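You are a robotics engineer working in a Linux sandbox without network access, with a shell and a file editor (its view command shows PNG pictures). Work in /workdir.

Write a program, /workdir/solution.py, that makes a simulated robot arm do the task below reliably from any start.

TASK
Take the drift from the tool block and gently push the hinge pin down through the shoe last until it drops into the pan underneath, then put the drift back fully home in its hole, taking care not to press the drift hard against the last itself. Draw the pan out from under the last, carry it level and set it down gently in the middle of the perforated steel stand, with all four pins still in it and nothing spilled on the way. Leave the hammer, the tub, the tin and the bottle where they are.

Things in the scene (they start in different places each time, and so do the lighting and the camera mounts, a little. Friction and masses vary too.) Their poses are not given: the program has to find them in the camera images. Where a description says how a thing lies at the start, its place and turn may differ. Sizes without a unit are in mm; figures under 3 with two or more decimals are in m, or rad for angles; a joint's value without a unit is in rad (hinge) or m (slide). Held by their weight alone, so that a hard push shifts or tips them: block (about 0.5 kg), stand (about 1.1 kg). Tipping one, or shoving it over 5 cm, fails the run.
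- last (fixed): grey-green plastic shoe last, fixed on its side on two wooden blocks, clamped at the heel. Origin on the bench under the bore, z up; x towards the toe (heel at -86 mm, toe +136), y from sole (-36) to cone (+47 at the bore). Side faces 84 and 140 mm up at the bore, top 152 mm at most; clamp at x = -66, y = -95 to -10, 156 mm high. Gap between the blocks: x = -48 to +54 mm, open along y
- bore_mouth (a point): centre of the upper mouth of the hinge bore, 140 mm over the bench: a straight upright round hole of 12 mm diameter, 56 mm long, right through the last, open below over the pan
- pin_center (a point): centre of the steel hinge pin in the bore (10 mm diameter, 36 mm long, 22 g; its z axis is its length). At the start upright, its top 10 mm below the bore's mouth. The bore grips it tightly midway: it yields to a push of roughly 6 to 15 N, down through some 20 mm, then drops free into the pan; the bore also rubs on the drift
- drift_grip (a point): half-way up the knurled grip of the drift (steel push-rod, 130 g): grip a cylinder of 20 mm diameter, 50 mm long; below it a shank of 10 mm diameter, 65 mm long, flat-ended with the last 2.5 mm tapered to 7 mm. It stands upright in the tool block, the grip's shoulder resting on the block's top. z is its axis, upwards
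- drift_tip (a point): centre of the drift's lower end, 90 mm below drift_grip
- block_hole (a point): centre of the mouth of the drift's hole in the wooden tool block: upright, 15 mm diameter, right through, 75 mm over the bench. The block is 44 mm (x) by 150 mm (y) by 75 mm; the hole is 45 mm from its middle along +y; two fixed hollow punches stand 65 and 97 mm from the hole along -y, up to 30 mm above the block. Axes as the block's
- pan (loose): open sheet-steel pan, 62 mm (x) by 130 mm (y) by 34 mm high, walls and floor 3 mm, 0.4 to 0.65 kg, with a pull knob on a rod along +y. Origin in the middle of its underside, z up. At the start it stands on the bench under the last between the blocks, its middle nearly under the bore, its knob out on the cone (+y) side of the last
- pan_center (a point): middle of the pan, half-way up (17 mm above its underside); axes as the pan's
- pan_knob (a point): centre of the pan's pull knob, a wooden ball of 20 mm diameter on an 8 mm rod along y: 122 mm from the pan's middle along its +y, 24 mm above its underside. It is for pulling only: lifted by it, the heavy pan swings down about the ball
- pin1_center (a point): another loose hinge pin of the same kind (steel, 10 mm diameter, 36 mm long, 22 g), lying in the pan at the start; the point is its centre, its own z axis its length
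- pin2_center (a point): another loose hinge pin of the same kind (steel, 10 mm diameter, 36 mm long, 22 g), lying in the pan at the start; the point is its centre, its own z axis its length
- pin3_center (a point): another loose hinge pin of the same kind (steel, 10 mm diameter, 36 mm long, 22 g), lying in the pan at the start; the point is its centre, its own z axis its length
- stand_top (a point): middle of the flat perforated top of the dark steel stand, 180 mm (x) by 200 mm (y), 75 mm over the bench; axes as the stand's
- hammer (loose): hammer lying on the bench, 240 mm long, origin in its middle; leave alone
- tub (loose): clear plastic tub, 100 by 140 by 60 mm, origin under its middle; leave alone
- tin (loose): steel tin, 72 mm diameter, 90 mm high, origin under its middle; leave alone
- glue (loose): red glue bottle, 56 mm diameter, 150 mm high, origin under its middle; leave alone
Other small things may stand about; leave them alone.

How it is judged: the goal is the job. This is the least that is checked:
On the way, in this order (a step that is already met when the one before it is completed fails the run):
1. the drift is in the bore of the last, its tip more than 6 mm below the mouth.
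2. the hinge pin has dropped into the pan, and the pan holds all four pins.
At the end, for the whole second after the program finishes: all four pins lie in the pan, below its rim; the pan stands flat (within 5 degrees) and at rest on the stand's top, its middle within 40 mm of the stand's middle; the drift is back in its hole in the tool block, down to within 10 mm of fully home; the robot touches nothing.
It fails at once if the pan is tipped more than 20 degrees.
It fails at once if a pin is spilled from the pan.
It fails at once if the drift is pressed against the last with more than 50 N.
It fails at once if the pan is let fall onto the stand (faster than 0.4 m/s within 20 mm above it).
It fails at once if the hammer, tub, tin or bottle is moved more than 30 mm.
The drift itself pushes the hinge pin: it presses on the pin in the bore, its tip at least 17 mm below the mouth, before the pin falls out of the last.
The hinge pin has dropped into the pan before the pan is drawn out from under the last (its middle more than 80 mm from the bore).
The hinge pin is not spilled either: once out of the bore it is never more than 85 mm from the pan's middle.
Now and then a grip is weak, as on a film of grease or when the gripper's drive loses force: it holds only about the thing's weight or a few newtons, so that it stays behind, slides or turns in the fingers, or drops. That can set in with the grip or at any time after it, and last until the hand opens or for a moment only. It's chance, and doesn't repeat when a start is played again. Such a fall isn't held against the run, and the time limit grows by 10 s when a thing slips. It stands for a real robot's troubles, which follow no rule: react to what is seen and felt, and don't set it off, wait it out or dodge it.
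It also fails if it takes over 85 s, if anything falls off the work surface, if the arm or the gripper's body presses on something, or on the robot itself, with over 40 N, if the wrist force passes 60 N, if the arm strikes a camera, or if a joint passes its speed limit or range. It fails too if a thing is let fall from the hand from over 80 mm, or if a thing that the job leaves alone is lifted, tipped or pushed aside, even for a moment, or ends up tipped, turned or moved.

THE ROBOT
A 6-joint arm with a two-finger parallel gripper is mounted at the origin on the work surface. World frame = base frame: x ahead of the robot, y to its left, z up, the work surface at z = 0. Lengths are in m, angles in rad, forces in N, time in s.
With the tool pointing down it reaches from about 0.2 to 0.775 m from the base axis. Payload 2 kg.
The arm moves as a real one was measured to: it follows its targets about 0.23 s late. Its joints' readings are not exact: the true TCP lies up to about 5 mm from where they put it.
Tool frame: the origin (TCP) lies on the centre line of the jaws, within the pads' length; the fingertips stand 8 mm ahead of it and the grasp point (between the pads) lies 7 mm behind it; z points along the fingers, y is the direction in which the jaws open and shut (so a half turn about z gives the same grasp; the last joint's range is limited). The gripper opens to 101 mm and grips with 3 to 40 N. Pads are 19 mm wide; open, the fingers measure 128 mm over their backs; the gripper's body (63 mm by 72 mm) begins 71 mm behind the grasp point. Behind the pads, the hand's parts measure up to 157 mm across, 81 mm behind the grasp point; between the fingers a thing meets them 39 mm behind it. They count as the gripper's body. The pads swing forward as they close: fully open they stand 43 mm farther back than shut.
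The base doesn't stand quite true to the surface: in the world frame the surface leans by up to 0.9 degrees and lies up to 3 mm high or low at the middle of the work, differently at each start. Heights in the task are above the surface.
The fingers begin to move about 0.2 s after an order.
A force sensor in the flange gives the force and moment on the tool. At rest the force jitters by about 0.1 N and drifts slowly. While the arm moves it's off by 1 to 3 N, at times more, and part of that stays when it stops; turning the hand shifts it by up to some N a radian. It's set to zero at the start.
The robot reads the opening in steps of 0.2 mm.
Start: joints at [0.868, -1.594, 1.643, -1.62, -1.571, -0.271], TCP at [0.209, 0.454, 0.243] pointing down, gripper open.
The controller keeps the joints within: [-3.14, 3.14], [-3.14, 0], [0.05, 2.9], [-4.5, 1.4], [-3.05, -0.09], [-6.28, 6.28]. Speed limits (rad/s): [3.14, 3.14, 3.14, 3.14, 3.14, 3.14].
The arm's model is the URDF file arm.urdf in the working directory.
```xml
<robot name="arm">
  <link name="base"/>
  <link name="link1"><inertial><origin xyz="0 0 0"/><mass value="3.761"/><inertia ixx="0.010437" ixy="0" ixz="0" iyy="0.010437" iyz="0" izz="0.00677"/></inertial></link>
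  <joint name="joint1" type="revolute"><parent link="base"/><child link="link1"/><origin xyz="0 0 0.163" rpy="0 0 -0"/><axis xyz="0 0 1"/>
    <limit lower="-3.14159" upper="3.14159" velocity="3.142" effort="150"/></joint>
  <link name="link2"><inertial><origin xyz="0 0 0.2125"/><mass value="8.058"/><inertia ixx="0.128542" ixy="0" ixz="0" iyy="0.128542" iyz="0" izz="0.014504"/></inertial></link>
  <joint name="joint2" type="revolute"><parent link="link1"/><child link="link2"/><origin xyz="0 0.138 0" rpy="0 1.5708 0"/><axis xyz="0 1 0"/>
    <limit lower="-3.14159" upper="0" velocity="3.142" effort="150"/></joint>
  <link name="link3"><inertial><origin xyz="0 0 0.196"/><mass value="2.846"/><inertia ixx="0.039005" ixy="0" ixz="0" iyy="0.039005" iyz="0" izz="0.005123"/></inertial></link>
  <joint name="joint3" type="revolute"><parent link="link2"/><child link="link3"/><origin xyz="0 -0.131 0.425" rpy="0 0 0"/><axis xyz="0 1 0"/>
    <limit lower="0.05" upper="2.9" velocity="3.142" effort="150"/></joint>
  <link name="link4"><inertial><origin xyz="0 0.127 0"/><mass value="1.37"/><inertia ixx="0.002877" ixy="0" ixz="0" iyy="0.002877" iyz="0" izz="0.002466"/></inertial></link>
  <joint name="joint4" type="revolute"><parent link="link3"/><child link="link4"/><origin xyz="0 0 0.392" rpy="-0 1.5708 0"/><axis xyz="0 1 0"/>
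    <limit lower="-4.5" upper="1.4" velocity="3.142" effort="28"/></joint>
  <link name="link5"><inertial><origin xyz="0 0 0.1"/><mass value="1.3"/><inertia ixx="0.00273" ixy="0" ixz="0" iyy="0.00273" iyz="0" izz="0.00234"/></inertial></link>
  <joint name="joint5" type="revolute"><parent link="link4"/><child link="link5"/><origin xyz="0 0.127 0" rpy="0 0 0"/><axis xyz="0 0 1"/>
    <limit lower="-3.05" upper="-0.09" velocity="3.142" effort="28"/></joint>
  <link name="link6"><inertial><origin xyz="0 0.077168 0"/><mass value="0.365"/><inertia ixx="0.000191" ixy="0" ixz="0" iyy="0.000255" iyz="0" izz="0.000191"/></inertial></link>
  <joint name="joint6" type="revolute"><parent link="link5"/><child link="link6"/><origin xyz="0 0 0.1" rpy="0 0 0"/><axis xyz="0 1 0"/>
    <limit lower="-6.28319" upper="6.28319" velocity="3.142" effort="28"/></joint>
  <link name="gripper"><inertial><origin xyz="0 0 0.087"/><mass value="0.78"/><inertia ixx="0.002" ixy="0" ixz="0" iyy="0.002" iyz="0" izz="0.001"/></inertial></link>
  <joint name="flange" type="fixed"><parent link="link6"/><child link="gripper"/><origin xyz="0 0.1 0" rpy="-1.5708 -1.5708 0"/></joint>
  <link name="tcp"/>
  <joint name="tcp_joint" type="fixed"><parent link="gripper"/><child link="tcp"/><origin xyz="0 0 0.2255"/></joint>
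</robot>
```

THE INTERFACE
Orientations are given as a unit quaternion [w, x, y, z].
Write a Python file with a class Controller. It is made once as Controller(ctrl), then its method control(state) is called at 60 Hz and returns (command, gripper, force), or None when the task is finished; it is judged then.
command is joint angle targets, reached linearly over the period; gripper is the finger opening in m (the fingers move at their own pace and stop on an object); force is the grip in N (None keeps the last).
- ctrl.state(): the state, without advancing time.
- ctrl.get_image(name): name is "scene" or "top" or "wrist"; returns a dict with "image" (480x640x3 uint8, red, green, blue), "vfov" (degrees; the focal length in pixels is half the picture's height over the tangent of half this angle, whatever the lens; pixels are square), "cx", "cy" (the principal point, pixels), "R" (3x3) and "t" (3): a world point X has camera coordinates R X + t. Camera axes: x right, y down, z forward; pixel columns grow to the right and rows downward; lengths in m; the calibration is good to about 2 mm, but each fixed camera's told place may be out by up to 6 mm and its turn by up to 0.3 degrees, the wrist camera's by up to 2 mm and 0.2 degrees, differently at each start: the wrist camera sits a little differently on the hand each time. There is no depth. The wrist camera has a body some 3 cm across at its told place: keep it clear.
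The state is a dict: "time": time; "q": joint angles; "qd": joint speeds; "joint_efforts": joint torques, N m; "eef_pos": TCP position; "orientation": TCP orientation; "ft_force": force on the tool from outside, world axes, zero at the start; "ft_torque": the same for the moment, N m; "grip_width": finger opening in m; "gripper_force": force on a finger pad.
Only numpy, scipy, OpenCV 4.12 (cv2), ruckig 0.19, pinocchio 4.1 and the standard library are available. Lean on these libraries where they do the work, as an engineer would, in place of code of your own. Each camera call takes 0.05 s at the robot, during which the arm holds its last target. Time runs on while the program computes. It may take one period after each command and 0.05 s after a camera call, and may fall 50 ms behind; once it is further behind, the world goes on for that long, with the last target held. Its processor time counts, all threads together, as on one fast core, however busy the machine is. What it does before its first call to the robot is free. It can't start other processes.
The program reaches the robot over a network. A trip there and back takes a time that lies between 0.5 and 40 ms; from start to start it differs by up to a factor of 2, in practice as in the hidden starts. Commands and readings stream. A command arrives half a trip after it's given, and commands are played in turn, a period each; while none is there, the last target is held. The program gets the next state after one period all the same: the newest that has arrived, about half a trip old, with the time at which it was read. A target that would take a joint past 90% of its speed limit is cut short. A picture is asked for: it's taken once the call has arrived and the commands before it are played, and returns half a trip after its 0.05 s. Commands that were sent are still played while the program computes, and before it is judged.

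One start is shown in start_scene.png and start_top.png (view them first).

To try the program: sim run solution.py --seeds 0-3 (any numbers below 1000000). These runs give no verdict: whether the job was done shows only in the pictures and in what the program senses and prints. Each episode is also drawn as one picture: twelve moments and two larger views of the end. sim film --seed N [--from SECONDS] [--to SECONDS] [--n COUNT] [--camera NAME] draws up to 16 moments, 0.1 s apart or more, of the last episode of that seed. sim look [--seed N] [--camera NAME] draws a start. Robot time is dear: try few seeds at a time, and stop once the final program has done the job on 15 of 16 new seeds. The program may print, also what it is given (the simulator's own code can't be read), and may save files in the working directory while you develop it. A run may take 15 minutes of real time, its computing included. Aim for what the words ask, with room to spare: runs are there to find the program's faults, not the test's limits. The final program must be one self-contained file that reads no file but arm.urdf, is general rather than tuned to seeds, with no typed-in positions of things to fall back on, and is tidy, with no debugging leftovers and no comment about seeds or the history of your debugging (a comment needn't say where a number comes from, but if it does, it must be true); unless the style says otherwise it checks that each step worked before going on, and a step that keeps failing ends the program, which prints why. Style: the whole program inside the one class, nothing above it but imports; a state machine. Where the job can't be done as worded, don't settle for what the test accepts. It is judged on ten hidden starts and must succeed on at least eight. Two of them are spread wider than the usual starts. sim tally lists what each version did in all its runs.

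View /workdir/start_scene.png

View /workdir/start_top.png

```bash
cd /workdir; ls -la; sim --help; sim run --help; sim look --help; sim film --help; nproc; python3 -V
```

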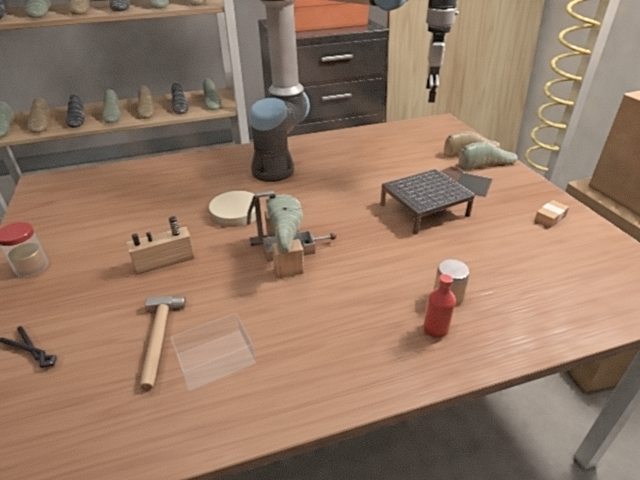

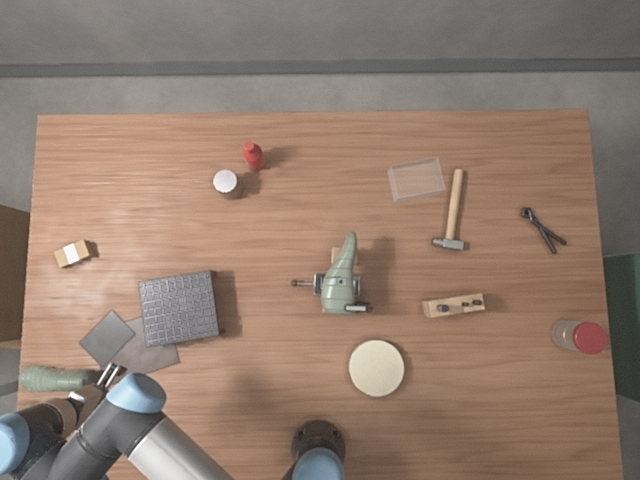

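```text
total 808
drwxr-xr-x  3 agent agent   4096 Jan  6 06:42 .
drwxr-xr-x 23 root  root    4096 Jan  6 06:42 ..
-rw-r--r--  1 agent agent   2854 Jan  1  1970 arm.urdf
drwxr-xr-x  2 agent agent   4096 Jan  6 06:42 pics
-rw-r--r--  1 agent agent 423226 Jan  1  1970 start_scene.png
-rw-r--r--  1 agent agent 382182 Jan  1  1970 start_top.png
usage: sim [-h] {run,look,film,tally} ...

positional arguments:
  {run,look,film,tally}

options:
  -h, --help            show this help message and exit
usage: sim run [-h] [--seeds SEEDS] [--film] program

positional arguments:
  program

options:
  -h, --help     show this help message and exit
  --seeds SEEDS
  --film
usage: sim look [-h] [--seed SEED] [--camera CAMERA]

options:
  -h, --help       show this help message and exit
  --seed SEED
  --camera CAMERA
usage: sim film [-h] [--seed SEED] [--from START] [--to STOP] [--n N]
                [--camera CAMERA]

options:
  -h, --help       show this help message and exit
  --seed SEED
  --from START
  --to STOP
  --n N
  --camera CAMERA
4
Python 3.13.15
```

```bash
cd /workdir; for s in 0 1 2 3 4 5; do sim look --seed $s --camera top; done; sim look --seed 0 --camera wrist; sim look --seed 0; ls -la pics; sim tally; python3 -c "import cv2,scipy,pinocchio,ruckig;print('ok')"; python3 -c "import matplotlib"
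```

```text
picture: /workdir/pics/look_1.png
picture: /workdir/pics/look_2.png
picture: /workdir/pics/look_3.png
picture: /workdir/pics/look_4.png
picture: /workdir/pics/look_5.png
picture: /workdir/pics/look_6.png
picture: /workdir/pics/look_7.png
picture: /workdir/pics/look_8.png
total 3104
drwxr-xr-x 2 agent agent   4096 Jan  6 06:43 .
drwxr-xr-x 3 agent agent   4096 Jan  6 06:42 ..
-rw-r--r-- 1 agent agent 388505 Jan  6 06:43 look_1.png
-rw-r--r-- 1 agent agent 385164 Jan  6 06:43 look_2.png
-rw-r--r-- 1 agent agent 386592 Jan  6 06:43 look_3.png
-rw-r--r-- 1 agent agent 386236 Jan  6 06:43 look_4.png
-rw-r--r-- 1 agent agent 385518 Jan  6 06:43 look_5.png
-rw-r--r-- 1 agent agent 386406 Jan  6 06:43 look_6.png
-rw-r--r-- 1 agent agent 401704 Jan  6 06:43 look_7.png
-rw-r--r-- 1 agent agent 429752 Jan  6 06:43 look_8.png
no runs yet
ok
Traceback (most recent call last):
  File "<string>", line 1, in <module>
    import matplotlib
ModuleNotFoundError: No module named 'matplotlib'
```

```bash
cd /workdir; python3 -c "
import cv2,numpy as np
im=[cv2.imread(f'pics/look_{i}.png') for i in range(1,9)]
print([i.shape for i in im])
cv2.imwrite('m.png',np.vstack([np.hstack(im[0:3]),np.hstack(im[3:6])]))
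cv2.imwrite('m2.png',np.hstack(im[6:8]))"
```

View /workdir/m.png

View /workdir/m2.png

```text
[(480, 640, 3), (480, 640, 3), (480, 640, 3), (480, 640, 3), (480, 640, 3), (480, 640, 3), (480, 640, 3), (480, 640, 3)]
```

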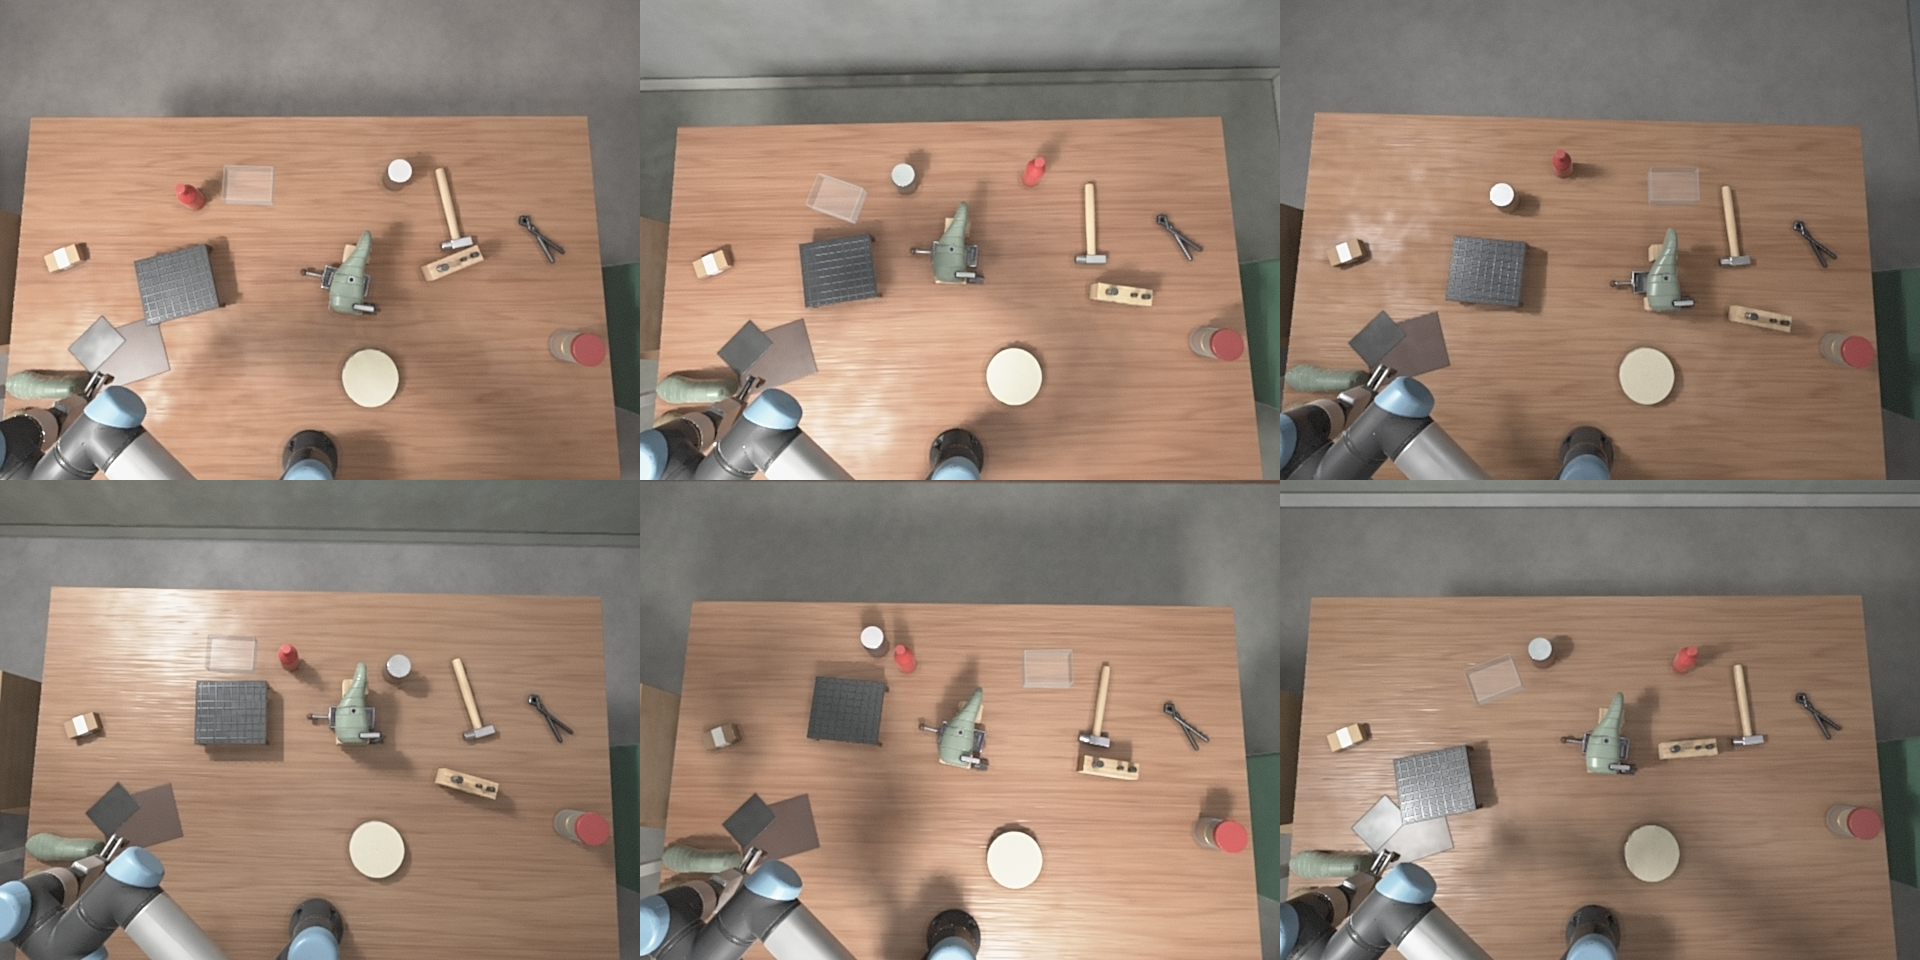

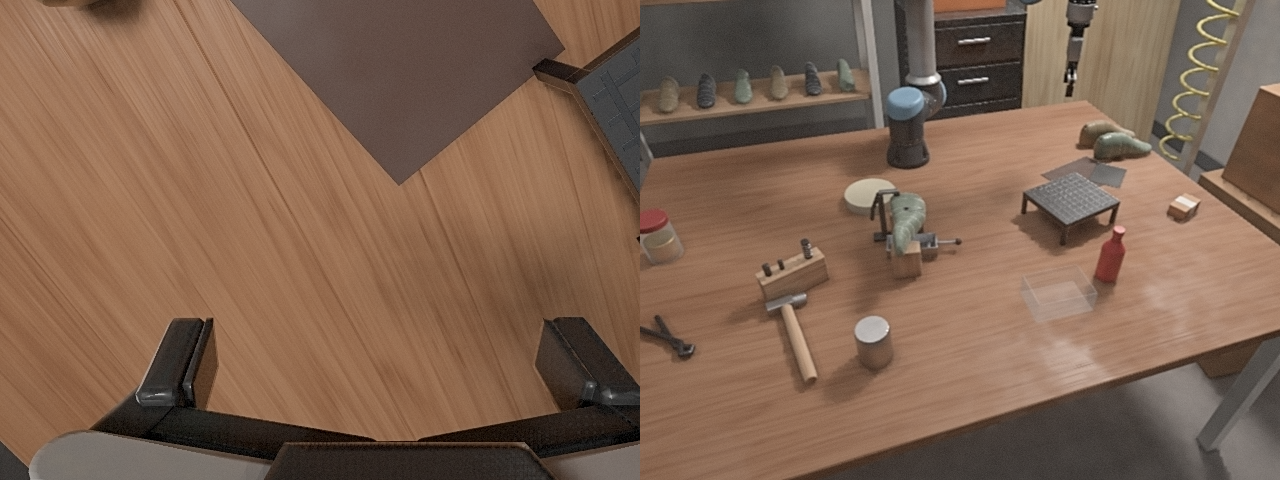

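```bash
cd /workdir; mkdir -p dev data; cat > dev/probe0.py <<'E'
import numpy as np, pickle, time, os
from scipy.spatial.transform import Rotation as Rot
class Controller:
    def __init__(s, ctrl):
        s.c=ctrl
    def control(s, st):
        d={n:s.c.get_image(n) for n in ('top','scene','wrist')}
        d['state']=st
        np.set_printoptions(precision=4,suppress=True)
        print(st)
        for n in ('top','scene','wrist'):
            c=d[n]; R=np.array(c['R']); t=np.array(c['t'])
            print(n,list(c.keys()),c['vfov'],c['cx'],c['cy'],-R.T@t,R)
        q=st['orientation']; Rt=Rot.from_quat(q,scalar_first=True).as_matrix()
        print('tool',Rt,'cam in tool',Rt.T@(-R.T@t-st['eef_pos']),Rt.T@R.T)
        print(os.getcwd())
        pickle.dump(d,open('data/p0_%d.pkl'%len(os.listdir('data')),'wb'))
        return None
E
sim run dev/probe0.py --seeds 0-1; ls data pics
```

```text
seed 0: ran (1.47 s)
  peaks (forces smoothed over 0.04 s; joint_speed as a share of its limit): {'wrist_N': 0.02, 'joint_speed': 0.0}
  printed:
    {'time': 0.0, 'q': array([ 0.8677, -1.5939,  1.6434, -1.6203, -1.5708, -0.2713]), 'qd': array([ 0.0003, -0.0003, -0.0001, -0.0011, -0.0008, -0.0002]), 'joint_efforts': array([  0.0057, -21.6435, -22.4913,  -2.4352,  -0.0226,   0.0167]), 'eef_pos': array([0.2092, 0.4541, 0.243 ]), 'orientation': array([ 0.    ,  0.8422,  0.5392, -0.    ]), 'ft_force': array([0., 0., 0.]), 'ft_torque': array([-0.0001, -0.0007,  0.0004]), 'gripper_force': 0.0, 'grip_width': 0.10088899999999999}
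    top ['image', 'vfov', 'cx', 'cy', 'R', 't'] 58.829842199136316 320.0203634549608 239.98729991954968 [ 0.4392 -0.0362  1.2392] [[-0.0073 -1.     -0.0064]
     [-0.9909  0.0081 -0.1345]
     [ 0.1345  0.0054 -0.9909]]
    scene ['image', 'vfov', 'cx', 'cy', 'R', 't'] 55.6588805785134 315.12403177787377 240.61179854392643 [ 1.3825 -0.2831  0.7983] [[ 0.3075  0.9515  0.0126]
     [ 0.6068 -0.1859 -0.7728]
     [-0.733   0.2453 -0.6345]]
    wrist ['image', 'vfov', 'cx', 'cy', 'R', 't'] 50.80974281587725 323.5175928299711 231.55903167720084 [0.2355 0.5501 0.4071] [[ 0.9085 -0.4178  0.0013]
     [-0.3785 -0.8216  0.4262]
     [-0.177  -0.3878 -0.9046]]
    tool [[ 0.4185  0.9082 -0.    ]
     [ 0.9082 -0.4185 -0.    ]
     [-0.      0.     -1.    ]] cam in tool [ 0.0982 -0.0163 -0.1641] [[ 0.0007 -0.9046 -0.4262]
     [ 1.      0.0001  0.0015]
     [-0.0013 -0.4262  0.9046]]
    /workdir
seed 1: ran (1.48 s)
  peaks (forces smoothed over 0.04 s; joint_speed as a share of its limit): {'wrist_N': 0.02, 'joint_speed': 0.0}
  printed:
    {'time': 0.0, 'q': array([ 0.8677, -1.5939,  1.6434, -1.6203, -1.5708, -0.2713]), 'qd': array([-0.0003,  0.0001, -0.0006, -0.0005,  0.0004,  0.0006]), 'joint_efforts': array([ -0.2967, -21.0744, -22.5094,  -2.4544,   0.0177,   0.0388]), 'eef_pos': array([0.2092, 0.4541, 0.243 ]), 'orientation': array([0.    , 0.8422, 0.5392, 0.    ]), 'ft_force': array([0., 0., 0.]), 'ft_torque': array([0.0083, 0.0056, 0.0031]), 'gripper_force': 0.0, 'grip_width': 0.10088899999999999}
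    top ['image', 'vfov', 'cx', 'cy', 'R', 't'] 58.829842199136316 320.0203634549608 239.98729991954968 [ 0.4371 -0.0143  1.2595] [[-0.02   -0.9998 -0.0025]
     [-0.9911  0.0202 -0.1314]
     [ 0.1314 -0.0001 -0.9913]]
    scene ['image', 'vfov', 'cx', 'cy', 'R', 't'] 55.6588805785134 315.12403177787377 240.61179854392643 [ 1.3944 -0.2972  0.7497] [[ 0.3361  0.9418  0.0032]
     [ 0.5707 -0.201  -0.7962]
     [-0.7492  0.2694 -0.6051]]
    wrist ['image', 'vfov', 'cx', 'cy', 'R', 't'] 50.80974281587725 323.5175928299711 231.55903167720084 [0.2355 0.5501 0.4071] [[ 0.9085 -0.4178  0.0013]
     [-0.3785 -0.8216  0.4262]
     [-0.177  -0.3878 -0.9046]]
    tool [[ 0.4185  0.9082  0.    ]
     [ 0.9082 -0.4185  0.    ]
     [ 0.      0.     -1.    ]] cam in tool [ 0.0982 -0.0163 -0.1641] [[ 0.0008 -0.9046 -0.4262]
     [ 1.      0.0001  0.0015]
     [-0.0013 -0.4263  0.9046]]
    /workdir
2 run
data:
p0_0.pkl
p0_1.pkl

pics:
look_1.png
look_2.png
look_3.png
look_4.png
look_5.png
look_6.png
look_7.png
look_8.png
```

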